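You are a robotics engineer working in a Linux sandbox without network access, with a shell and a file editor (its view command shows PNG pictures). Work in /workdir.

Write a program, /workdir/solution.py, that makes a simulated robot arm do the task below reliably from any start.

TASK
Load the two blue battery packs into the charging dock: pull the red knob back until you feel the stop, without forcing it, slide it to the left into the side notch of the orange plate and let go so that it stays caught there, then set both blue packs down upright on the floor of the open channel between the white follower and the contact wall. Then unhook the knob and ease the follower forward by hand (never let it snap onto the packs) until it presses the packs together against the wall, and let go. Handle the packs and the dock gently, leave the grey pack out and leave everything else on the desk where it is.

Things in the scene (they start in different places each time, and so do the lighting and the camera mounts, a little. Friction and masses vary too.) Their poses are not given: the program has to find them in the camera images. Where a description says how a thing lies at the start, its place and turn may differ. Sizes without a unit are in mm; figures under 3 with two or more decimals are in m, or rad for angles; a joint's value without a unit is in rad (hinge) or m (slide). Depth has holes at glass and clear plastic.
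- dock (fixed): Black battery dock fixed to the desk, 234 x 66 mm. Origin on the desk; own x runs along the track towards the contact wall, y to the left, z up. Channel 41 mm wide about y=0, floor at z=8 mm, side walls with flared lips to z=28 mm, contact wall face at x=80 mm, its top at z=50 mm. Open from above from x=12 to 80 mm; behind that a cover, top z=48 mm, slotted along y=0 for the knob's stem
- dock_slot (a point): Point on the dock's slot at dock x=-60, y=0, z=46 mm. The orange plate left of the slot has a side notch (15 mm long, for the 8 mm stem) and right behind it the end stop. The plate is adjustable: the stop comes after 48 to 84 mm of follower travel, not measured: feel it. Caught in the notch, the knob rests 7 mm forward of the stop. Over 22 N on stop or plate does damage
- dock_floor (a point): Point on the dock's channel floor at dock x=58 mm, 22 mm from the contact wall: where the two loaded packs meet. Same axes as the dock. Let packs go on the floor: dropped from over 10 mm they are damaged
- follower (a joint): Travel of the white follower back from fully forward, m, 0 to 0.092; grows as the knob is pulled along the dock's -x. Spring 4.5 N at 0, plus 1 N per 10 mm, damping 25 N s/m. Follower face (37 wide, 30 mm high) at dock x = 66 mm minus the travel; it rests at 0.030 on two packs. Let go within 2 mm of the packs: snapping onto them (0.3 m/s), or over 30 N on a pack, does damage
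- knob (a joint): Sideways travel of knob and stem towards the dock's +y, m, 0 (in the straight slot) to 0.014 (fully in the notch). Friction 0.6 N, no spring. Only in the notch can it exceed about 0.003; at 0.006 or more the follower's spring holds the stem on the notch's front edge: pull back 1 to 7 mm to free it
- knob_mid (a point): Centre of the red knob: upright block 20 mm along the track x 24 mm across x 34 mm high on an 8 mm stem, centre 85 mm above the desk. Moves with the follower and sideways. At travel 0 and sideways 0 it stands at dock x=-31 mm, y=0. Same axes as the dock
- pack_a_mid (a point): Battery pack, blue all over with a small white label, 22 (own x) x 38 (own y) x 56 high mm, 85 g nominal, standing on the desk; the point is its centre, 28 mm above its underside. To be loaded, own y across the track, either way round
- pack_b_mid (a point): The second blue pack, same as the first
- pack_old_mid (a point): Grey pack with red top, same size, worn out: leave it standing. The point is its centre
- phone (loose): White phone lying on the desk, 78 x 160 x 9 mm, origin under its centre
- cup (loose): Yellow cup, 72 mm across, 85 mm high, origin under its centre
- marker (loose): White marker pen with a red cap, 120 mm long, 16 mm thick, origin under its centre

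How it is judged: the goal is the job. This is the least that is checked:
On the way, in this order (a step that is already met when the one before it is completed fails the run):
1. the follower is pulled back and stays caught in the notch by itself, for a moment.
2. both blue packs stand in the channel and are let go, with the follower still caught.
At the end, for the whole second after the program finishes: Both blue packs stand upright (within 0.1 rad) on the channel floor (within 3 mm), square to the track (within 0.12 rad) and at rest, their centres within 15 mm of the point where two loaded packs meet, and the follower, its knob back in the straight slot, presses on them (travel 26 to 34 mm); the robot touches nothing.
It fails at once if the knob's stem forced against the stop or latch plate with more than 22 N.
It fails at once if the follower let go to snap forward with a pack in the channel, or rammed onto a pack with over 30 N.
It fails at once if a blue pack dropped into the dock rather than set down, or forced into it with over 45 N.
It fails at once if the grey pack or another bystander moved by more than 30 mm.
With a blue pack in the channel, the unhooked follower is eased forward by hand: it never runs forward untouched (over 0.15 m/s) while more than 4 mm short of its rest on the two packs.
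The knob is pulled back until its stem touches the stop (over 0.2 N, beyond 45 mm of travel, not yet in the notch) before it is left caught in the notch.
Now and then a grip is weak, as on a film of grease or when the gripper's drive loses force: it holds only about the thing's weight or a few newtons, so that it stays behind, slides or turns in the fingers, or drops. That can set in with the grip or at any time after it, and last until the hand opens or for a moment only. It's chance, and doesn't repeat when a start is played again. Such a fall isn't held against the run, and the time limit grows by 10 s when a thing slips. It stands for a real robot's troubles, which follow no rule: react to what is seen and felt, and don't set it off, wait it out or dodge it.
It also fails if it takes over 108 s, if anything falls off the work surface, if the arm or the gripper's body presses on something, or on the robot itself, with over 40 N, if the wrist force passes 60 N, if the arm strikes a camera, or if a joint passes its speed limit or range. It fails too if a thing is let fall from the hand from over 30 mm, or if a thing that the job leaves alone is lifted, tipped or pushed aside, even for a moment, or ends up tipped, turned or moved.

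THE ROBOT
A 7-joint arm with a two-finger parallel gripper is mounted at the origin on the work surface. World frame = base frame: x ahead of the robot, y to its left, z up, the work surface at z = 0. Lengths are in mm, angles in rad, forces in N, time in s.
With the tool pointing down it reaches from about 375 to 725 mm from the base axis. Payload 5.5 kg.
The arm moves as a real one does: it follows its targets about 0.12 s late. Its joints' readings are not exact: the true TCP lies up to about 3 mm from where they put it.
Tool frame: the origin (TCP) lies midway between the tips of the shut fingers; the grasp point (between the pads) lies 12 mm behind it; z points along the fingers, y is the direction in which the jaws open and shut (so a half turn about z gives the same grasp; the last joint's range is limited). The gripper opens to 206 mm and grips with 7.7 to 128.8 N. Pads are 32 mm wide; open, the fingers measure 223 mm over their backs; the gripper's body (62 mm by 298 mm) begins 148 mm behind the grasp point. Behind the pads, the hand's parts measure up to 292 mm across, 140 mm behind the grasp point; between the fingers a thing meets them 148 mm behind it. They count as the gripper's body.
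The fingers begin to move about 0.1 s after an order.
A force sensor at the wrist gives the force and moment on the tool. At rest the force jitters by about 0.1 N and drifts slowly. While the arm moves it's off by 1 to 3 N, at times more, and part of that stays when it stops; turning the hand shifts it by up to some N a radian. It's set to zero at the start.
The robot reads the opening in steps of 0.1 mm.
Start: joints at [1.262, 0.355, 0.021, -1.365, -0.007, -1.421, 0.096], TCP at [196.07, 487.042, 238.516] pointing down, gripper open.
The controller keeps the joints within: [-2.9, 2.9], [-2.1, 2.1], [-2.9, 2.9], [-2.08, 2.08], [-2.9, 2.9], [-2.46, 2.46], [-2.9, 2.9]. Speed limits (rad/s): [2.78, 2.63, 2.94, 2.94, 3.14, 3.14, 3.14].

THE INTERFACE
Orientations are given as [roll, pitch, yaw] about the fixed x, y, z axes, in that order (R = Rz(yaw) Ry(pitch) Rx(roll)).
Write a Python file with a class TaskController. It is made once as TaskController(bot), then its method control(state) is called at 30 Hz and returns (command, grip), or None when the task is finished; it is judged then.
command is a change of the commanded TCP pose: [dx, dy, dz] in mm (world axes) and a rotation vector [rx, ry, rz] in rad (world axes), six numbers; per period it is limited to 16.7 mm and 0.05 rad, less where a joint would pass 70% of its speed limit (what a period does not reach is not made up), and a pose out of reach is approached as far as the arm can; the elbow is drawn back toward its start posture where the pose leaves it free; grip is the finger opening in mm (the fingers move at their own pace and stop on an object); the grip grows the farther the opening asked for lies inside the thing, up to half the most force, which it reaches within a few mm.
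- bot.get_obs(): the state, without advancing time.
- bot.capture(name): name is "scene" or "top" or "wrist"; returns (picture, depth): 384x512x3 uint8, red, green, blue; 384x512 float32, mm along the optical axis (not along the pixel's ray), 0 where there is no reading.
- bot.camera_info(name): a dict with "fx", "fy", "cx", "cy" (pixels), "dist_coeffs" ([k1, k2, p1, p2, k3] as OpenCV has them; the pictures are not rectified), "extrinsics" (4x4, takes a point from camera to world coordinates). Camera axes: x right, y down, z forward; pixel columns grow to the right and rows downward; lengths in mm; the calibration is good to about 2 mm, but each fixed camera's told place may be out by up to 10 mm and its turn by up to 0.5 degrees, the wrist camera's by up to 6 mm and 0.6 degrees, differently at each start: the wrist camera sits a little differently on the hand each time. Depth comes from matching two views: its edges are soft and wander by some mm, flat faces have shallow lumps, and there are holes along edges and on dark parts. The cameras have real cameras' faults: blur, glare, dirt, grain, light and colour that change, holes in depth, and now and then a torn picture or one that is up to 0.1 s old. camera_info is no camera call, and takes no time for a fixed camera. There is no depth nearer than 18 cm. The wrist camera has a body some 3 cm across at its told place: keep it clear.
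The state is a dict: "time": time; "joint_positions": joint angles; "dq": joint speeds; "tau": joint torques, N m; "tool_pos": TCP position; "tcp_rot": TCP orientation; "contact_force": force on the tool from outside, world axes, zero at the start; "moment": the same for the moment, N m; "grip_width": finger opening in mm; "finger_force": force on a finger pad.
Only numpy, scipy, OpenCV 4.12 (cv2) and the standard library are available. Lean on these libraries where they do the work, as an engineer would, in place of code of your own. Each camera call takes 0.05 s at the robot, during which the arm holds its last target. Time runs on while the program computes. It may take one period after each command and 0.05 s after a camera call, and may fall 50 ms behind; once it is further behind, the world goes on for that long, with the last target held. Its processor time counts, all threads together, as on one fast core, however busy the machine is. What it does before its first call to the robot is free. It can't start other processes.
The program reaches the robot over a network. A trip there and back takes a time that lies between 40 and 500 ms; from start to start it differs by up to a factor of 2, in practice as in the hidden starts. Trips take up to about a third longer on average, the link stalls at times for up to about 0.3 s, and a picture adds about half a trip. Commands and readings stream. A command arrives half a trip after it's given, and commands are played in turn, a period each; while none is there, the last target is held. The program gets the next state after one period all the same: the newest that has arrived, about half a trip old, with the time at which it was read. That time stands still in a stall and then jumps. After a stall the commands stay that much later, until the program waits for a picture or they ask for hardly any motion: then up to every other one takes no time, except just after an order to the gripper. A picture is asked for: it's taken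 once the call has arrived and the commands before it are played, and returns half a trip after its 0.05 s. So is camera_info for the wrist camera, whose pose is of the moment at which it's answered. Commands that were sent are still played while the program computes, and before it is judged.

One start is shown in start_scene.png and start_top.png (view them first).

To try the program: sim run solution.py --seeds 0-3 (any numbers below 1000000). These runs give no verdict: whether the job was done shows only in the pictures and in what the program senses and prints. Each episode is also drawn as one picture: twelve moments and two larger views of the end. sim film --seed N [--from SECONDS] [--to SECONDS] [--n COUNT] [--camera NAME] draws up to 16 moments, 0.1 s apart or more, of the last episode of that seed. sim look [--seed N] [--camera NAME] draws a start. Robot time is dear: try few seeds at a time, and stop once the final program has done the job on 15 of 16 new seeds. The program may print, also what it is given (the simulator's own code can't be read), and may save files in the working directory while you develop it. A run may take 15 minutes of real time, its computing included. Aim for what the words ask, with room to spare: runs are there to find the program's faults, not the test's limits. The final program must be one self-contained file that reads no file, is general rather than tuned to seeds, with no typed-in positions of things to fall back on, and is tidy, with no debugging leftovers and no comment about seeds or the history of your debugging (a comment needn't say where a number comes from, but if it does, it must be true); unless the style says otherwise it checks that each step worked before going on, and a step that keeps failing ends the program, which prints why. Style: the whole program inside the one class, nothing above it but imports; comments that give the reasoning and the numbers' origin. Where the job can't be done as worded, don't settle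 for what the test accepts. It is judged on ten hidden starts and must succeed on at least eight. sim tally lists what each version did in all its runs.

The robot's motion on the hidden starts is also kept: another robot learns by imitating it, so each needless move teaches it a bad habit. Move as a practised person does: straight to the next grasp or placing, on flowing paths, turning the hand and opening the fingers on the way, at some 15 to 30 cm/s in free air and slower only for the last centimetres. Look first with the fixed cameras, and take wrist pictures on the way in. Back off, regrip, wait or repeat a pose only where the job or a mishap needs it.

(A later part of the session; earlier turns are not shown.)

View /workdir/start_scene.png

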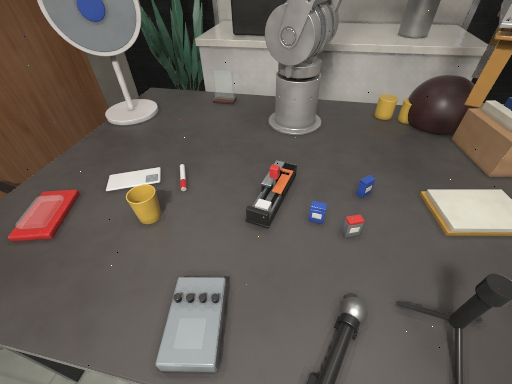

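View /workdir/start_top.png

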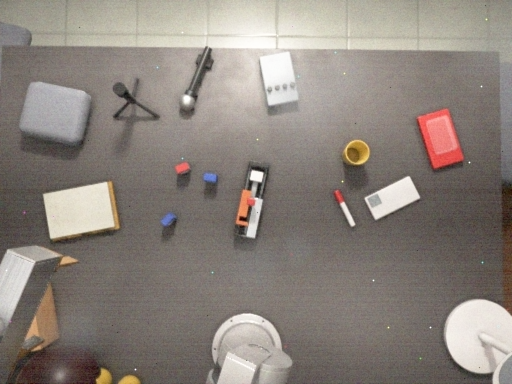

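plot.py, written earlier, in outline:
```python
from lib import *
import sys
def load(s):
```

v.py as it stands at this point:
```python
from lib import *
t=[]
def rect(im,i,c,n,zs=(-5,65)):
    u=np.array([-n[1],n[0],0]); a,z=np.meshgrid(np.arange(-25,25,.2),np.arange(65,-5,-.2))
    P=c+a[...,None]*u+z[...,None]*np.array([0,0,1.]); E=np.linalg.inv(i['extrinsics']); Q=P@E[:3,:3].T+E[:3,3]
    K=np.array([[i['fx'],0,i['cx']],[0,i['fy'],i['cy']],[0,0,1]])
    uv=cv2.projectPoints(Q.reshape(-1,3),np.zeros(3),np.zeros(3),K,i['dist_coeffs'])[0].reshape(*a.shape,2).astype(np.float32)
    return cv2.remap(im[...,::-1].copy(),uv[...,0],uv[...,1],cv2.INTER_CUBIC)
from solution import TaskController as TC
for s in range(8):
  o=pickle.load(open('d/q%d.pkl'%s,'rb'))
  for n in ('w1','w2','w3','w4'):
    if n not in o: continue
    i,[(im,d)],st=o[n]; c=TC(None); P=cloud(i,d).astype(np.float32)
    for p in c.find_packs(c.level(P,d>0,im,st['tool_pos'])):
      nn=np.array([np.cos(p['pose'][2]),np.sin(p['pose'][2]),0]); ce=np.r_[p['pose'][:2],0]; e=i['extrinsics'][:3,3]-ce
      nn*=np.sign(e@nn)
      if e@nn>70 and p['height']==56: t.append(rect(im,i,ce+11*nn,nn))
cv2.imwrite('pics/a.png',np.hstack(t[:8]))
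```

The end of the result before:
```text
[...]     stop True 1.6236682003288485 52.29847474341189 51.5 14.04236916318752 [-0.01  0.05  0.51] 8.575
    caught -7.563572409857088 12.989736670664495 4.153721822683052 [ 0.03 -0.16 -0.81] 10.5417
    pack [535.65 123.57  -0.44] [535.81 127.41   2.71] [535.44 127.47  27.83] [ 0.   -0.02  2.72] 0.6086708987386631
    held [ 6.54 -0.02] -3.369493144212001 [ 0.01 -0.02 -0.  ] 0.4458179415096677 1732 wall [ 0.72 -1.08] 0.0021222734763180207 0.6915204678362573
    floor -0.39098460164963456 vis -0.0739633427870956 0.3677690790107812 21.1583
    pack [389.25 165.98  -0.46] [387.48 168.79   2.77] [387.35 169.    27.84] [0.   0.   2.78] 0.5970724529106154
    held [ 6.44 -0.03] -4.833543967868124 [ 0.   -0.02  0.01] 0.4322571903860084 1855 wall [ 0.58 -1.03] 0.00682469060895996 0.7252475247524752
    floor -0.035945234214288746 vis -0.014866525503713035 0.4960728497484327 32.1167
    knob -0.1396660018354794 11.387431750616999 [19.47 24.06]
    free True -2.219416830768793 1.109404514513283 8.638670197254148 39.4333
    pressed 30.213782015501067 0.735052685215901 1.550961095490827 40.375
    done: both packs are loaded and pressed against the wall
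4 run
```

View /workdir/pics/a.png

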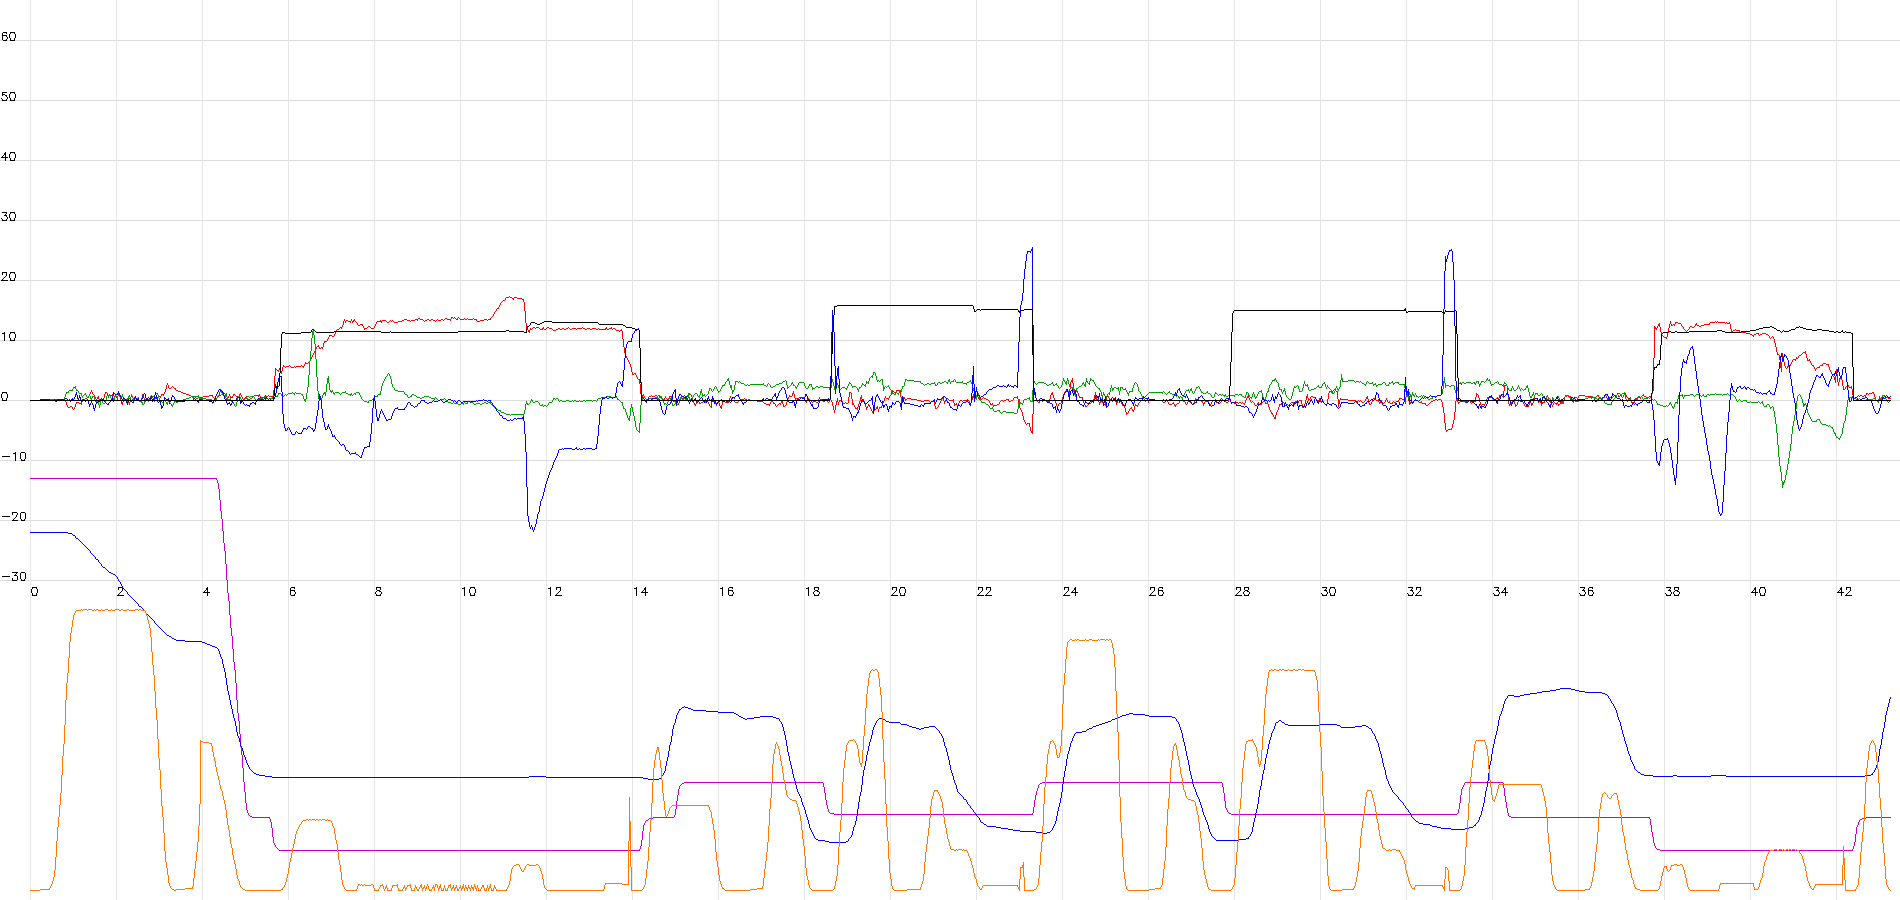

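```bash
cd /workdir; python3 plot.py 4 37.5 42.6 2; python3 plot.py 7 37.5 42.9 3;  python3 plot.py 8 6 11 3
```

```text
37.50 [-104.1    9.9   76.0] [-104.1   10.0   76.7] F [ 0.9  0.2 -0.2] g 19.7 w 36.0 ff 0.0 unlatch/grasp
37.56 [-104.1    9.9   76.0] [-104.3   10.0   76.4] F [ 0.6  0.3 -0.2] g 19.7 w 36.0 ff 0.0 unlatch/grasp
37.63 [-104.1    9.9   76.0] [-104.9    9.8   76.2] F [ 0.5  0.2 -0.4] g 19.7 w 36.0 ff 0.0 unlatch/grasp
37.69 [-104.1    9.9   76.0] [-105.3    9.7   76.0] F [ 0.8  0.2 -0.3] g 19.7 w 30.4 ff 0.0 unlatch/grasp
37.77 [-104.1    9.9   76.0] [-104.4    9.7   75.9] F [12.2  0.1 -4.6] g 19.7 w 22.1 ff 5.4 unlatch/grasp
37.83 [-104.1    9.9   76.0] [-103.4    9.7   76.0] F [ 12.3  -0.7 -10.4] g 19.7 w 20.4 ff 5.9 unlatch/move
37.90 [-104.3    9.9   76.0] [-103.2    9.7   76.0] F [11.8 -0.9 -9.4] g 19.7 w 20.0 ff 7.4 unlatch/move
37.97 [-105.4    9.8   76.0] [-103.2    9.7   76.0] F [10.5 -1.0 -6.9] g 19.7 w 20.0 ff 11.2 unlatch/move
38.03 [-106.9    9.7   76.0] [-103.1    9.7   76.0] F [10.3 -0.8 -6.5] g 19.7 w 20.0 ff 11.3 unlatch/move
38.09 [-107.9    8.9   76.0] [-103.2    9.7   76.0] F [11.6 -0.9 -6.8] g 19.7 w 20.0 ff 11.4 unlatch/move
38.16 [-108.1    7.4   76.0] [-103.4    9.7   76.0] F [12.5 -0.9 -9.4] g 19.7 w 20.0 ff 11.3 unlatch/move
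38.23 [-108.1    5.8   76.0] [-103.4   10.1   76.0] F [ 12.5  -1.0 -12.9] g 19.7 w 20.0 ff 11.3 unlatch/move
38.30 [-108.1    4.1   76.0] [-103.5   10.4   76.0] F [12.9 -0.5 -9.6] g 19.7 w 20.0 ff 11.3 unlatch/move
38.37 [-108.1    2.4   76.0] [-103.8    9.9   75.8] F [12.8  0.8  3.3] g 19.7 w 20.0 ff 11.3 unlatch/move
38.43 [-108.1    0.9   76.0] [-103.8    8.6   75.8] F [12.2  0.3  6.7] g 19.7 w 20.0 ff 11.3 unlatch/move
38.49 [-108.1   -0.1   76.0] [-103.8    7.4   75.8] F [11.4  0.8  6.2] g 19.7 w 20.0 ff 11.3 unlatch/move
38.57 [-108.1   -0.2   76.0] [-103.8    6.0   75.7] F [11.9  0.7  7.9] g 19.7 w 20.0 ff 11.4 unlatch/move
38.63 [-108.1   -0.2   76.0] [-103.8    4.7   75.7] F [12.1  0.9  8.9] g 19.7 w 20.0 ff 11.4 unlatch/settle
38.70 [-108.1   -0.2   76.0] [-103.8    3.6   75.7] F [12.3  0.6  6.6] g 19.7 w 20.0 ff 11.5 unlatch/settle
38.76 [-108.1   -0.2   76.0] [-103.8    2.7   75.8] F [12.5  0.9  3.0] g 19.7 w 20.0 ff 11.4 unlatch/settle
38.83 [-108.1   -0.2   76.0] [-103.9    1.9   75.8] F [12.2  0.8 -0.3] g 19.7 w 20.0 ff 11.3 unlatch/settle
38.90 [-108.1   -0.2   76.0] [-104.0    1.1   75.9] F [12.4  0.9 -4.0] g 19.7 w 20.0 ff 11.3 unlatch/settle
38.96 [-108.1   -0.2   76.0] [-104.1    0.8   75.9] F [12.6  0.5 -6.8] g 19.7 w 20.0 ff 11.4 unlatch/settle
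39.03 [-108.1   -0.2   76.0] [-104.4    0.7   76.0] F [12.6  0.8 -9.7] g 19.7 w 20.0 ff 11.4 unlatch/settle
39.09 [-108.1   -0.2   76.0] [-104.6    0.8   76.0] F [ 12.9   0.9 -12.1] g 19.7 w 20.0 ff 11.4 unlatch/settle
39.17 [-108.1   -0.2   76.0] [-104.9    0.8   76.1] F [ 13.0   1.0 -15.3] g 19.7 w 20.0 ff 11.5 unlatch/settle
39.23 [-108.1   -0.2   76.0] [-105.2    0.7   76.1] F [ 13.0   1.0 -16.7] g 19.7 w 20.0 ff 11.5 unlatch/settle
39.30 [-107.9   -0.2   76.0] [-105.4    0.7   76.2] F [ 13.0   0.9 -19.2] g 19.7 w 20.0 ff 11.6 unlatch/creep
39.37 [-107.5   -0.2   76.0] [-105.7    0.6   76.1] F [ 12.9   0.9 -15.3] g 19.7 w 20.0 ff 11.4 unlatch/creep
39.43 [-107.1   -0.2   76.0] [-105.9    0.4   76.0] F [12.9  0.9 -7.1] g 19.7 w 20.0 ff 11.3 unlatch/creep
39.50 [-106.7   -0.2   76.0] [-106.0    0.1   75.9] F [13.0  0.8 -1.2] g 19.7 w 20.0 ff 11.3 unlatch/creep
39.56 [-106.3   -0.2   76.0] [-106.0   -0.0   75.9] F [11.5  0.9  2.7] g 19.7 w 20.0 ff 11.3 unlatch/creep
39.63 [-105.9   -0.2   76.0] [-105.4   -0.0   75.9] F [11.8  0.3  1.2] g 19.7 w 20.0 ff 11.3 unlatch/creep
39.69 [-105.5   -0.2   76.0] [-104.8   -0.0   75.9] F [11.6 -0.2  2.1] g 19.7 w 20.0 ff 11.3 unlatch/creep
39.76 [-105.1   -0.2   76.0] [-104.1    0.0   75.9] F [11.2 -0.1  2.2] g 19.7 w 20.0 ff 11.3 unlatch/creep
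39.83 [-104.7   -0.2   76.0] [-103.4    0.1   75.9] F [11.3 -0.1  2.2] g 19.7 w 20.0 ff 11.4 unlatch/creep
39.89 [-104.3   -0.2   76.0] [-102.9    0.1   75.8] F [11.1 -0.1  1.8] g 19.7 w 20.0 ff 11.4 unlatch/creep
39.96 [-103.9   -0.2   76.0] [-102.3    0.2   75.8] F [11.1 -0.4  2.0] g 19.7 w 20.0 ff 11.5 unlatch/creep
40.02 [-103.5   -0.2   76.0] [-101.7    0.3   75.8] F [10.9 -0.4  1.7] g 19.7 w 20.0 ff 11.6 unlatch/creep
40.09 [-103.3   -0.2   76.0] [-101.0    0.4   75.8] F [11.0 -0.4  1.7] g 19.7 w 20.0 ff 11.7 unlatch/move
40.17 [-103.2   -0.2   76.0] [-100.4    0.5   75.8] F [11.0 -0.2  1.2] g 19.7 w 20.0 ff 11.8 unlatch/move
40.23 [-102.8   -0.2   76.0] [-99.8   0.6  75.8] F [11.0 -0.6  1.2] g 19.7 w 20.0 ff 11.9 unlatch/move
40.29 [-101.6   -0.2   76.0] [-99.2   0.6  75.8] F [11.0 -0.9  1.1] g 19.7 w 20.0 ff 12.0 unlatch/move
40.37 [-99.7  -0.2  76.0] [-98.8   0.7  75.8] F [10.9 -1.0  1.0] g 19.7 w 20.0 ff 12.1 unlatch/move
40.42 [-97.3  -0.2  76.0] [-98.6   0.7  75.8] F [10.6 -0.9  1.5] g 19.7 w 20.0 ff 12.1 unlatch/move
40.50 [-94.6  -0.2  76.0] [-98.1   0.6  75.8] F [10.6 -1.0  0.9] g 19.7 w 20.0 ff 12.1 unlatch/move
40.56 [-91.9  -0.2  76.0] [-97.4   0.7  75.8] F [ 9.9 -2.3  0.9] g 19.7 w 20.0 ff 12.0 unlatch/move
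40.62 [-89.3  -0.2  76.0] [-96.3   1.0  75.8] F [ 7.6 -6.5  3.1] g 19.7 w 20.0 ff 11.6 unlatch/move
40.70 [-86.6  -0.2  76.0] [-94.6   1.4  75.8] F [  4.8 -12.4   7.8] g 19.7 w 20.0 ff 11.3 unlatch/move
40.77 [-83.9  -0.2  76.0] [-92.4   1.7  75.7] F [  6.9 -13.7   6.6] g 19.7 w 20.0 ff 11.6 unlatch/move
40.83 [-81.3  -0.2  76.0] [-89.8   1.6  75.7] F [  5.2 -12.2   7.3] g 19.7 w 20.0 ff 11.4 unlatch/move
40.89 [-78.6  -0.2  76.0] [-87.4   1.5  75.8] F [ 5.5 -9.1  5.0] g 19.7 w 20.0 ff 11.6 unlatch/move
40.97 [-75.9  -0.2  76.0] [-84.1   1.3  75.8] F [ 6.5 -4.8  1.8] g 19.7 w 20.0 ff 11.8 unlatch/move
41.03 [-73.3  -0.2  76.0] [-81.1   1.1  75.8] F [ 6.5 -2.1 -1.0] g 19.7 w 20.0 ff 11.9 unlatch/move
41.09 [-70.6  -0.2  76.0] [-78.6   0.9  75.9] F [ 7.0  0.5 -3.9] g 19.7 w 20.0 ff 12.1 unlatch/move
41.16 [-68.1  -0.2  76.0] [-75.8   0.7  75.9] F [ 7.5  0.7 -4.7] g 19.7 w 20.0 ff 12.1 unlatch/move
41.23 [-66.0  -0.2  76.0] [-73.3   0.8  75.9] F [ 7.9 -1.0 -2.8] g 19.7 w 20.0 ff 11.9 unlatch/move
41.29 [-64.7  -0.2  76.0] [-70.9   1.0  75.9] F [ 7.5 -1.1 -1.5] g 19.7 w 20.0 ff 11.8 unlatch/move
41.37 [-64.1  -0.2  76.0] [-68.2   1.0  75.8] F [ 6.7 -2.6  0.7] g 19.7 w 20.0 ff 11.7 unlatch/move
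41.42 [-64.0  -0.2  76.0] [-66.2   1.1  75.8] F [ 5.7 -3.6  2.1] g 19.7 w 20.0 ff 11.6 unlatch/move
41.49 [-63.8  -0.2  76.0] [-64.3   1.1  75.8] F [ 5.0 -3.6  3.4] g 19.7 w 20.0 ff 11.6 unlatch/creep
41.56 [-63.5  -0.2  76.0] [-62.9   1.1  75.8] F [ 5.4 -3.2  4.2] g 19.7 w 20.0 ff 11.7 unlatch/creep
41.62 [-63.2  -0.2  76.0] [-62.2   1.1  75.8] F [ 5.7 -3.7  3.8] g 19.7 w 20.0 ff 11.7 unlatch/creep
41.69 [-62.8  -0.2  76.0] [-62.1   1.1  75.8] F [ 6.1 -4.0  3.8] g 19.7 w 20.0 ff 11.6 unlatch/creep
41.76 [-62.5  -0.2  76.0] [-62.1   1.1  75.8] F [ 6.0 -4.2  2.6] g 19.7 w 20.0 ff 11.6 unlatch/creep
41.83 [-62.2  -0.2  76.0] [-62.1   1.1  75.8] F [ 5.2 -4.3  2.9] g 19.7 w 20.0 ff 11.5 unlatch/creep
41.89 [-61.8  -0.2  76.0] [-62.0   1.2  75.8] F [ 4.0 -4.6  4.2] g 19.7 w 20.0 ff 11.4 unlatch/creep
41.96 [-61.5  -0.2  76.0] [-61.9   1.2  75.8] F [ 2.9 -5.6  4.7] g 19.7 w 20.0 ff 11.3 unlatch/creep
42.02 [-61.2  -0.2  76.0] [-61.7   1.3  75.8] F [ 2.4 -6.3  5.4] g 19.7 w 20.0 ff 11.2 unlatch/creep
42.10 [-60.8  -0.2  76.0] [-61.1   1.2  75.8] F [ 3.5 -5.9  3.5] g 19.7 w 20.0 ff 11.4 unlatch/creep
42.16 [-60.7  -1.7  75.9] [-61.0   1.2  75.8] F [ 1.7 -4.1  5.4] g 36.0 w 20.0 ff 11.3 unlatch/release
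42.23 [-60.7  -1.7  75.9] [-61.0   1.1  75.9] F [ 2.2 -1.8  3.7] g 36.0 w 20.0 ff 11.3 unlatch/release
42.29 [-60.7  -1.7  75.9] [-60.9   0.7  75.9] F [ 2.1  0.4 -0.2] g 36.0 w 20.0 ff 11.3 unlatch/release
42.36 [-60.7  -1.7  75.9] [-60.9   0.5  75.9] F [1.4 0.6 0.6] g 36.0 w 20.0 ff 11.0 unlatch/release
42.42 [-60.7  -1.7  75.9] [-61.0   0.3  75.9] F [0.4 0.4 0.4] g 36.0 w 25.4 ff 0.0 unlatch/move
42.49 [-60.7  -1.7  76.1] [-61.0  -0.3  75.9] F [ 0.7  0.1 -0.0] g 36.0 w 33.4 ff 0.0 unlatch/move
42.56 [-60.7  -1.7  77.7] [-60.9  -0.7  75.9] F [0.7 0.1 0.2] g 36.0 w 35.4 ff 0.0 unlatch/move
37.51 [-101.7   10.9  106.8] [-97.5  -6.9 128.6] F [ 0.1 -0.4  0.5] g 36.0 w 36.0 ff 0.0 unlatch/move
37.61 [-101.7   12.2   97.5] [-96.7   0.6 123.3] F [ 0.4 -0.4  0.7] g 36.0 w 36.0 ff 0.0 unlatch/move
37.71 [-101.7   12.2   88.5] [-99.8   8.2 115.3] F [-0.5  1.0  0.1] g 36.0 w 36.0 ff 0.0 unlatch/move
37.81 [-101.7   12.2   82.0] [-101.4   12.7  106.8] F [-0.4  1.6  0.3] g 36.0 w 36.0 ff 0.0 unlatch/move
37.91 [-101.7   12.2   78.1] [-101.4   13.7   97.7] F [-0.1  0.8  0.9] g 36.0 w 36.0 ff 0.0 unlatch/move
38.01 [-101.7   12.2   76.4] [-101.9   12.8   88.5] F [-0.2  0.0  0.1] g 36.0 w 36.0 ff 0.0 unlatch/move
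38.11 [-101.7   12.2   76.0] [-102.7   12.0   81.5] F [-0.5  0.5 -0.3] g 36.0 w 36.0 ff 0.0 unlatch/move
38.21 [-101.7   12.2   76.0] [-102.5   12.0   77.8] F [-0.4  0.4 -0.4] g 19.7 w 36.0 ff 0.0 unlatch/grasp
38.31 [-101.7   12.2   76.0] [-101.9   12.3   76.6] F [-0.2  0.5  0.3] g 19.7 w 36.0 ff 0.0 unlatch/grasp
38.41 [-101.7   12.2   76.0] [-102.3   12.4   76.2] F [-0.3  0.2  0.4] g 19.7 w 36.0 ff 0.0 unlatch/grasp
38.51 [-101.7   12.2   76.0] [-103.2   12.4   76.0] F [-0.3 -0.0  0.1] g 19.7 w 26.2 ff 0.0 unlatch/grasp
38.61 [-101.7   12.2   76.0] [-101.1   12.5   76.0] F [10.6 -0.7 -6.6] g 19.7 w 20.6 ff 5.1 unlatch/move
38.71 [-102.4   12.3   76.0] [-100.8   12.6   76.1] F [ 9.3 -0.6 -6.0] g 19.7 w 20.0 ff 10.7 unlatch/move
38.81 [-104.5   12.3   76.0] [-100.8   12.6   76.0] F [ 8.9 -0.4 -3.2] g 19.7 w 20.0 ff 11.4 unlatch/move
38.91 [-105.7   11.0   76.0] [-100.8   12.6   76.0] F [ 9.2 -0.2 -3.5] g 19.7 w 20.0 ff 11.5 unlatch/move
39.01 [-105.7    8.6   76.0] [-101.1   12.7   76.1] F [12.0 -0.3 -9.1] g 19.7 w 20.0 ff 11.6 unlatch/move
39.11 [-105.7    6.1   76.0] [-101.0   13.0   76.2] F [ 11.9   0.2 -13.6] g 19.7 w 20.0 ff 11.9 unlatch/move
39.21 [-105.7    3.6   76.0] [-101.5   12.3   76.1] F [11.8  1.3 -8.5] g 19.7 w 20.0 ff 11.6 unlatch/move
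39.31 [-105.7    1.2   76.0] [-102.0   10.5   76.2] F [ 11.8   0.9 -15.1] g 19.7 w 20.0 ff 11.8 unlatch/move
39.41 [-105.7    0.3   76.0] [-102.5    9.0   76.3] F [ 11.6   0.9 -18.3] g 19.7 w 20.0 ff 11.8 unlatch/move
39.51 [-105.7    0.3   76.0] [-103.1    7.4   76.2] F [ 11.9   0.8 -10.7] g 19.7 w 20.0 ff 11.6 unlatch/settle
39.61 [-105.7    0.3   76.0] [-103.7    5.4   76.0] F [12.0  0.8  3.0] g 19.7 w 20.0 ff 11.6 unlatch/settle
39.71 [-105.7    0.3   76.0] [-103.8    3.9   76.0] F [10.7  0.7  5.9] g 19.7 w 20.0 ff 11.4 unlatch/settle
39.81 [-105.7    0.3   76.0] [-103.7    2.8   76.0] F [11.0  0.6  6.9] g 19.7 w 20.0 ff 11.3 unlatch/settle
39.91 [-105.3    0.3   76.0] [-103.6    1.8   76.0] F [10.4  0.6  6.0] g 19.7 w 20.0 ff 11.3 unlatch/creep
40.01 [-104.7    0.3   76.0] [-103.6    1.0   76.0] F [10.6  0.7  5.4] g 19.7 w 20.0 ff 11.5 unlatch/creep
40.11 [-104.1    0.3   76.0] [-103.5    0.8   76.0] F [10.7  0.7  4.4] g 19.7 w 20.0 ff 11.5 unlatch/creep
40.21 [-103.5    0.3   76.0] [-103.0    0.8   76.0] F [10.4  0.7  3.6] g 19.7 w 20.0 ff 11.6 unlatch/creep
40.31 [-102.9    0.3   76.0] [-102.1    0.9   76.0] F [10.2 -0.0  2.1] g 19.7 w 20.0 ff 11.7 unlatch/creep
40.41 [-102.3    0.3   76.0] [-101.1    0.9   76.0] F [10.5 -0.2  2.0] g 19.7 w 20.0 ff 11.9 unlatch/creep
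40.51 [-101.7    0.3   76.0] [-100.1    0.9   76.0] F [10.3 -0.3  1.4] g 19.7 w 20.0 ff 12.0 unlatch/creep
40.61 [-101.1    0.3   76.0] [-99.2   0.9  76.0] F [10.2 -0.2  0.9] g 19.7 w 20.0 ff 12.3 unlatch/creep
40.71 [-100.9    0.3   76.0] [-98.3   0.9  76.0] F [10.0 -0.1  0.6] g 19.7 w 20.0 ff 12.5 unlatch/move
40.81 [-100.4    0.3   76.0] [-97.4   0.9  76.0] F [10.1 -0.1  0.4] g 19.7 w 20.0 ff 12.7 unlatch/move
40.91 [-98.4   0.3  76.0] [-96.5   0.9  76.0] F [10.2 -0.7  0.1] g 19.7 w 20.0 ff 12.9 unlatch/move
41.01 [-94.9   0.3  76.0] [-96.0   0.9  76.0] F [10.1 -0.1  0.3] g 19.7 w 20.0 ff 13.0 unlatch/move
41.11 [-90.9   0.3  76.0] [-95.7   0.9  76.0] F [ 9.7 -0.2  0.5] g 19.7 w 20.0 ff 12.9 unlatch/move
41.21 [-86.9   0.3  76.0] [-94.3   0.9  76.0] F [ 9.1 -0.7  0.5] g 19.7 w 20.0 ff 12.8 unlatch/move
41.31 [-82.9   0.3  76.0] [-91.1   1.2  76.1] F [ 8.5 -0.6 -0.2] g 19.7 w 20.0 ff 12.8 unlatch/move
41.41 [-78.9   0.3  76.0] [-87.1   1.5  76.1] F [ 8.0 -0.5 -0.4] g 19.7 w 20.0 ff 12.7 unlatch/move
41.51 [-74.9   0.3  76.0] [-83.1   1.8  76.1] F [ 7.1 -1.1  0.0] g 19.7 w 20.0 ff 12.7 unlatch/move
41.61 [-70.9   0.3  76.0] [-79.8   2.0  76.0] F [ 5.4 -3.8  2.1] g 19.7 w 20.0 ff 12.3 unlatch/move
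41.71 [-67.2   0.3  76.0] [-76.0   1.8  76.1] F [ 6.8  0.1 -0.3] g 19.7 w 20.0 ff 12.6 unlatch/move
41.81 [-64.8   0.3  76.0] [-72.0   1.4  76.1] F [ 7.5  0.6 -1.6] g 19.7 w 20.0 ff 12.8 unlatch/move
41.91 [-64.0   0.3  76.0] [-68.2   1.5  76.1] F [ 6.3 -0.5 -0.1] g 19.7 w 20.0 ff 12.7 unlatch/move
42.01 [-63.8   0.3  76.0] [-64.5   1.8  76.1] F [ 5.6 -0.9  0.5] g 19.7 w 20.0 ff 12.7 unlatch/creep
42.11 [-63.3   0.3  76.0] [-62.0   1.8  76.1] F [ 4.9 -0.9  3.4] g 19.7 w 20.0 ff 12.7 unlatch/creep
42.21 [-62.8   0.3  76.0] [-61.5   1.8  76.0] F [ 6.5 -0.7  3.2] g 19.7 w 20.0 ff 12.3 unlatch/creep
42.31 [-62.3   0.3  76.0] [-61.4   1.8  76.1] F [ 6.1 -1.0  0.7] g 19.7 w 20.0 ff 12.3 unlatch/creep
42.41 [-61.8   0.3  76.0] [-61.4   1.8  76.1] F [ 4.1 -1.0  2.7] g 19.7 w 20.0 ff 12.1 unlatch/creep
42.51 [-61.3   0.3  76.0] [-61.4   1.7  76.1] F [5.1 0.5 0.8] g 19.7 w 20.0 ff 11.9 unlatch/creep
42.61 [-60.8   0.3  76.0] [-61.3   1.6  76.1] F [3.9 0.6 2.2] g 19.7 w 20.0 ff 11.6 unlatch/creep
42.71 [-60.3   0.3  76.0] [-61.3   1.6  76.1] F [2.6 0.5 3.2] g 19.7 w 20.0 ff 11.4 unlatch/creep
42.81 [-60.2   0.2  75.9] [-61.3   1.3  76.1] F [0.9 0.7 4.6] g 36.0 w 20.0 ff 11.3 unlatch/release
6.01 [-37.9   1.5  76.0] [-31.3   1.4  75.0] F [ 0.5  2.4 19.3] g 19.7 w 20.0 ff 11.0 latch/move
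6.11 [-43.5   2.3  76.0] [-31.4   1.4  74.9] F [ 4.8  0.6 15.6] g 19.7 w 20.0 ff 11.1 latch/move
6.21 [-50.1   2.6  76.0] [-32.1   1.5  75.0] F [ 7.7 -1.3  7.7] g 19.7 w 20.0 ff 11.2 latch/move
6.30 [-57.0   2.6  76.0] [-35.2   1.9  75.0] F [ 8.7 -0.9  9.3] g 19.7 w 20.0 ff 11.2 latch/move
6.41 [-64.0   2.6  76.0] [-40.9   2.6  75.0] F [ 9.5 -1.5  7.5] g 19.7 w 20.0 ff 11.3 latch/move
6.51 [-70.9   2.6  76.0] [-47.3   3.1  75.0] F [10.7 -1.8  4.9] g 19.7 w 20.0 ff 11.3 latch/move
6.61 [-76.5   2.6  76.0] [-54.4   2.6  75.0] F [11.0  0.0  0.8] g 19.7 w 20.0 ff 11.3 latch/move
6.71 [-79.1   2.6  76.0] [-61.7   1.9  75.1] F [12.0 -0.2 -2.7] g 19.7 w 20.0 ff 11.3 latch/move
6.81 [-79.5   2.6  76.0] [-68.6   1.8  75.1] F [11.4 -1.0 -3.9] g 19.7 w 20.0 ff 11.3 latch/move
6.91 [-79.5   2.6  76.0] [-74.5   1.8  75.1] F [11.7 -0.9 -5.7] g 19.7 w 20.0 ff 11.3 latch/creep
7.01 [-80.0   2.6  76.0] [-77.7   1.8  75.2] F [11.2 -0.8 -6.4] g 19.7 w 20.0 ff 11.3 latch/creep
7.11 [-80.5   2.6  76.0] [-78.2   1.8  75.2] F [10.7 -0.8 -6.4] g 19.7 w 20.0 ff 11.2 latch/creep
7.21 [-81.0   2.6  76.0] [-78.2   1.8  75.2] F [10.5 -0.7 -6.5] g 19.7 w 20.0 ff 11.2 latch/creep
7.31 [-81.5   2.6  76.0] [-78.2   1.8  75.1] F [10.6  0.1 -1.2] g 19.7 w 20.0 ff 11.3 latch/creep
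7.41 [-82.0   2.6  76.0] [-78.4   1.8  75.1] F [11.2 -0.8 -4.5] g 19.7 w 20.0 ff 11.3 latch/creep
7.51 [-82.5   2.6  76.0] [-78.9   1.9  75.1] F [11.6 -1.0 -2.6] g 19.7 w 20.0 ff 11.3 latch/creep
7.61 [-83.0   2.6  76.0] [-79.4   2.0  75.1] F [11.5 -0.7 -3.1] g 19.7 w 20.0 ff 11.3 latch/creep
7.71 [-83.5   2.6  76.0] [-79.9   2.0  75.1] F [11.4 -0.7 -2.6] g 19.7 w 20.0 ff 11.3 latch/creep
7.81 [-84.0   2.6  76.0] [-80.3   2.1  75.1] F [11.7 -0.9 -2.7] g 19.7 w 20.0 ff 11.3 latch/creep
7.91 [-84.5   2.6  76.0] [-80.8   2.2  75.1] F [11.8 -1.0 -2.6] g 19.7 w 20.0 ff 11.3 latch/creep
8.01 [-85.0   2.6  76.0] [-81.3   2.2  75.1] F [11.8 -1.1 -2.3] g 19.7 w 20.0 ff 11.3 latch/creep
8.11 [-85.5   2.6  76.0] [-81.8   2.3  75.1] F [11.6 -1.1 -2.1] g 19.7 w 20.0 ff 11.3 latch/creep
8.21 [-86.0   2.6  76.0] [-82.3   2.4  75.1] F [11.5 -1.6 -2.1] g 19.7 w 20.0 ff 11.3 latch/creep
8.31 [-86.5   2.6  76.0] [-82.7   2.4  75.1] F [11.8 -1.3 -2.1] g 19.7 w 20.0 ff 11.3 latch/creep
8.41 [-87.0   2.6  76.0] [-83.2   2.5  75.1] F [12.8 -1.5 -2.8] g 19.7 w 20.0 ff 11.4 latch/creep
8.51 [-87.5   2.6  76.0] [-83.3   2.5  75.1] F [14.5 -1.5 -5.2] g 19.7 w 20.0 ff 11.4 latch/creep
8.61 [-87.6   2.6  76.0] [-83.3   2.5  75.1] F [16.4 -1.6 -7.0] g 19.7 w 20.0 ff 11.4 latch/move
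8.71 [-86.4   2.6  76.0] [-83.4   2.5  75.1] F [18.3 -1.7 -9.1] g 19.7 w 20.0 ff 11.5 latch/move
8.81 [-83.9   2.6  76.0] [-83.5   2.5  75.1] F [ 20.1  -1.6 -10.5] g 19.7 w 20.0 ff 11.7 latch/move
8.91 [-81.6   2.8  76.0] [-83.5   2.5  75.1] F [ 20.2  -1.7 -10.6] g 19.7 w 20.0 ff 11.7 latch/move
9.01 [-80.8   4.5  76.0] [-83.5   2.5  75.1] F [ 20.2  -1.6 -10.6] g 19.7 w 20.0 ff 11.7 latch/move
9.11 [-80.8   7.0  76.0] [-82.6   2.6  75.4] F [ 10.3  -1.5 -18.8] g 19.7 w 20.0 ff 12.7 latch/move
9.21 [-80.8   9.5  76.0] [-80.6   3.4  75.4] F [  9.9  -1.1 -17.4] g 19.7 w 20.0 ff 12.5 latch/move
9.31 [-80.8  12.0  76.0] [-79.1   4.0  75.4] F [ 10.6  -0.8 -16.3] g 19.7 w 20.0 ff 12.9 latch/move
9.41 [-80.8  13.9  76.0] [-78.9   4.7  75.3] F [ 10.3  -1.2 -14.3] g 19.7 w 20.0 ff 13.3 latch/move
9.51 [-80.8  14.1  76.0] [-78.5   6.7  75.3] F [  9.6  -0.5 -13.1] g 19.7 w 20.0 ff 13.4 latch/move
9.61 [-80.8  14.1  76.0] [-77.9   9.3  75.3] F [ 10.1  -0.9 -11.3] g 19.7 w 20.0 ff 13.3 latch/settle
9.71 [-80.4  14.1  76.0] [-77.7  11.3  75.2] F [10.0 -1.0 -2.3] g 19.7 w 20.0 ff 12.7 latch/creep
9.81 [-79.8  14.1  76.0] [-77.6  11.9  75.1] F [10.4 -1.1 -0.2] g 19.7 w 20.0 ff 12.8 latch/creep
9.91 [-79.2  14.1  76.0] [-77.6  11.9  75.1] F [10.1 -1.4 -0.1] g 19.7 w 20.0 ff 12.9 latch/creep
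10.01 [-78.6  14.1  76.0] [-77.5  11.9  75.1] F [10.3 -0.8 -0.2] g 19.7 w 20.0 ff 12.7 latch/creep
10.11 [-78.0  14.1  76.0] [-77.4  12.1  75.1] F [ 9.9 -1.0  1.2] g 19.7 w 20.0 ff 12.6 latch/creep
10.21 [-77.4  14.1  76.0] [-77.3  12.3  75.1] F [10.0 -1.2  2.5] g 19.7 w 20.0 ff 12.5 latch/creep
10.31 [-76.8  14.1  76.0] [-77.1  12.5  75.1] F [ 9.9 -1.2  2.7] g 19.7 w 20.0 ff 12.5 latch/creep
10.41 [-76.2  14.1  76.0] [-76.5  12.7  75.2] F [ 9.9 -1.2 -7.2] g 19.7 w 20.0 ff 12.9 latch/creep
10.51 [-75.6  14.1  76.0] [-75.8  13.0  75.2] F [ 6.9 -1.7 -1.6] g 19.7 w 20.0 ff 12.6 latch/creep
10.61 [-75.6  14.0  75.2] [-75.7  13.0  75.2] F [ 6.1 -1.1 -0.3] g 36.0 w 20.0 ff 12.4 latch/release
10.71 [-75.6  14.0  75.2] [-75.7  13.0  75.2] F [ 4.8 -1.7 -3.2] g 36.0 w 20.0 ff 12.0 latch/release
10.81 [-75.6  14.0  75.2] [-75.7  13.0  75.2] F [ 2.3 -0.5  0.7] g 36.0 w 20.3 ff 0.1 latch/release
10.91 [-75.6  14.0  75.4] [-76.2  13.0  75.2] F [ 1.5 -0.9 -0.1] g 36.0 w 32.9 ff 0.0 load/move
```

```bash
cd /workdir; cat > v.py <<'E'
from plot import *
from scipy.optimize import least_squares
o,L,t,f,p,c=load(7)
q=np.array([l[0]['joint_positions'] for l in L])[::5]; P=np.array([l[0]['tool_pos'] for l in L])[::5]; A=np.array([pose(l[0])[:3,2] for l in L])[::5]
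def fk(x):
    R=Rot.from_euler('ZY',q[:,:2]); R2=R*Rot.from_euler('ZY',np.c_[q[:,2],-q[:,3]])
    return [0,0,x[0]]+R.apply([0,0,x[1]])+R2.apply([0,0,x[2]])+x[3]*A-P
r=least_squares(lambda x:fk(x).ravel(),[340,400,400,420]);print(r.x,np.abs(r.fun).max(),q.min(0),q.max(0))
for s in (4,6,7,8):
    o,L,t,f,p,c=load(s)
    m=np.array([l[3].startswith('load') and l[0]['finger_force']>5 for l in L])&(p[:,2]<99)&(abs(p[:,1])<8)&(p[:,0]>20)
    print(s,(p-c)[m][:,:2].min(0),(p-c)[m][:,:2].max(0))
E
python3 v.py
```

```text
[-484.61  451.93  366.48 -355.37] 57.734840388301116 [-0.26  0.19 -0.29 -1.82 -0.1  -1.42 -1.56] [ 1.26  0.72  0.18 -1.2   0.14 -0.84  0.35]
4 [-1.33 -0.37] [0.93 0.78]
6 [-1.93 -1.05] [2.71 0.54]
7 [-1.62  0.25] [0.85 0.42]
8 [-1.54 -1.81] [0.84 3.08]
```

```bash
cd /workdir; cat >> v.py <<'E'
o,L,t,f,p,c=load(7)
def fk(x,sg=-1):
    R=Rot.from_euler('ZY',q[:,:2]); R2=R*Rot.from_euler('ZY',np.c_[q[:,2],-q[:,3]])
    R3=R2*Rot.from_euler('ZY',np.c_[q[:,4],sg*q[:,5]])
    return [0,0,x[0]]+R.apply([x[4],0,x[1]])+R2.apply([x[5],0,x[2]])+R3.apply([0,0,x[3]])+Rot.from_euler('z',q[:,0]).apply([x[6],0,0])-P, R3.apply([0,0,1])-A
for sg in (1,-1):
  r=least_squares(lambda x:fk(x,sg)[0].ravel(),[340,400,400,420,0,0,0]);print(r.x,np.abs(r.fun).max(),abs(fk(r.x,sg)[1]).max())
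print(q[[0,30,120,150]],P[[0,30,120,150]])
E
python3 v.py | tail -12
```

```text
6 [-1.93 -1.05] [2.71 0.54]
7 [-1.62  0.25] [0.85 0.42]
8 [-1.54 -1.81] [0.84 3.08]
[-309.78  506.45  652.05 -265.68  -18.58 -458.18 -262.56] 77.71703811296186 1.9554741174294974
[-37.82 503.5  428.68 105.36  -1.81   3.22 -78.06] 65.03671482733975 8.787187557451892e-16
[[ 1.26  0.36  0.02 -1.37 -0.01 -1.42  0.1 ]
 [-0.04  0.55 -0.1  -1.56  0.06 -1.04 -1.55]
 [-0.12  0.72  0.02 -1.31 -0.01 -1.11  0.07]
 [ 0.44  0.67  0.15 -1.35 -0.1  -1.13  0.15]] [[ 195.89  486.67  238.1 ]
 [ 533.94  -99.63   75.03]
 [ 623.91 -116.14   43.33]
 [ 566.9   278.66   60.57]]
```

```bash
cd /workdir; cat > v.py <<'E'
from plot import *
L=sum([load(s)[1] for s in (4,6,7,8)],[])[::5]
q=np.array([l[0]['joint_positions'] for l in L]); P=np.array([l[0]['tool_pos'] for l in L])
R=Rot.identity(len(q)); M=[]
for k,(ax,sg) in enumerate(zip('zyzyzyz',(1,1,1,-1,1,-1,1))):
    R=R*Rot.from_euler(ax,sg*q[:,k]); M.append(R.as_matrix())
A=np.concatenate(M,2).reshape(-1,21); x=np.linalg.lstsq(A,P.ravel(),rcond=1e-6)[0]; print(x.reshape(7,3),abs(A@x-P.ravel()).max())
E
python3 v.py
```

```text
[[  0.    49.9  332.98]
 [ -0.    49.9  229.14]
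 [ -0.   -41.34 229.14]
 [  0.   -41.34 182.73]
 [ -0.   -31.9  182.73]
 [ -0.   -31.9  234.62]
 [ -0.     0.   234.62]] 1.1368683772161603e-12
```

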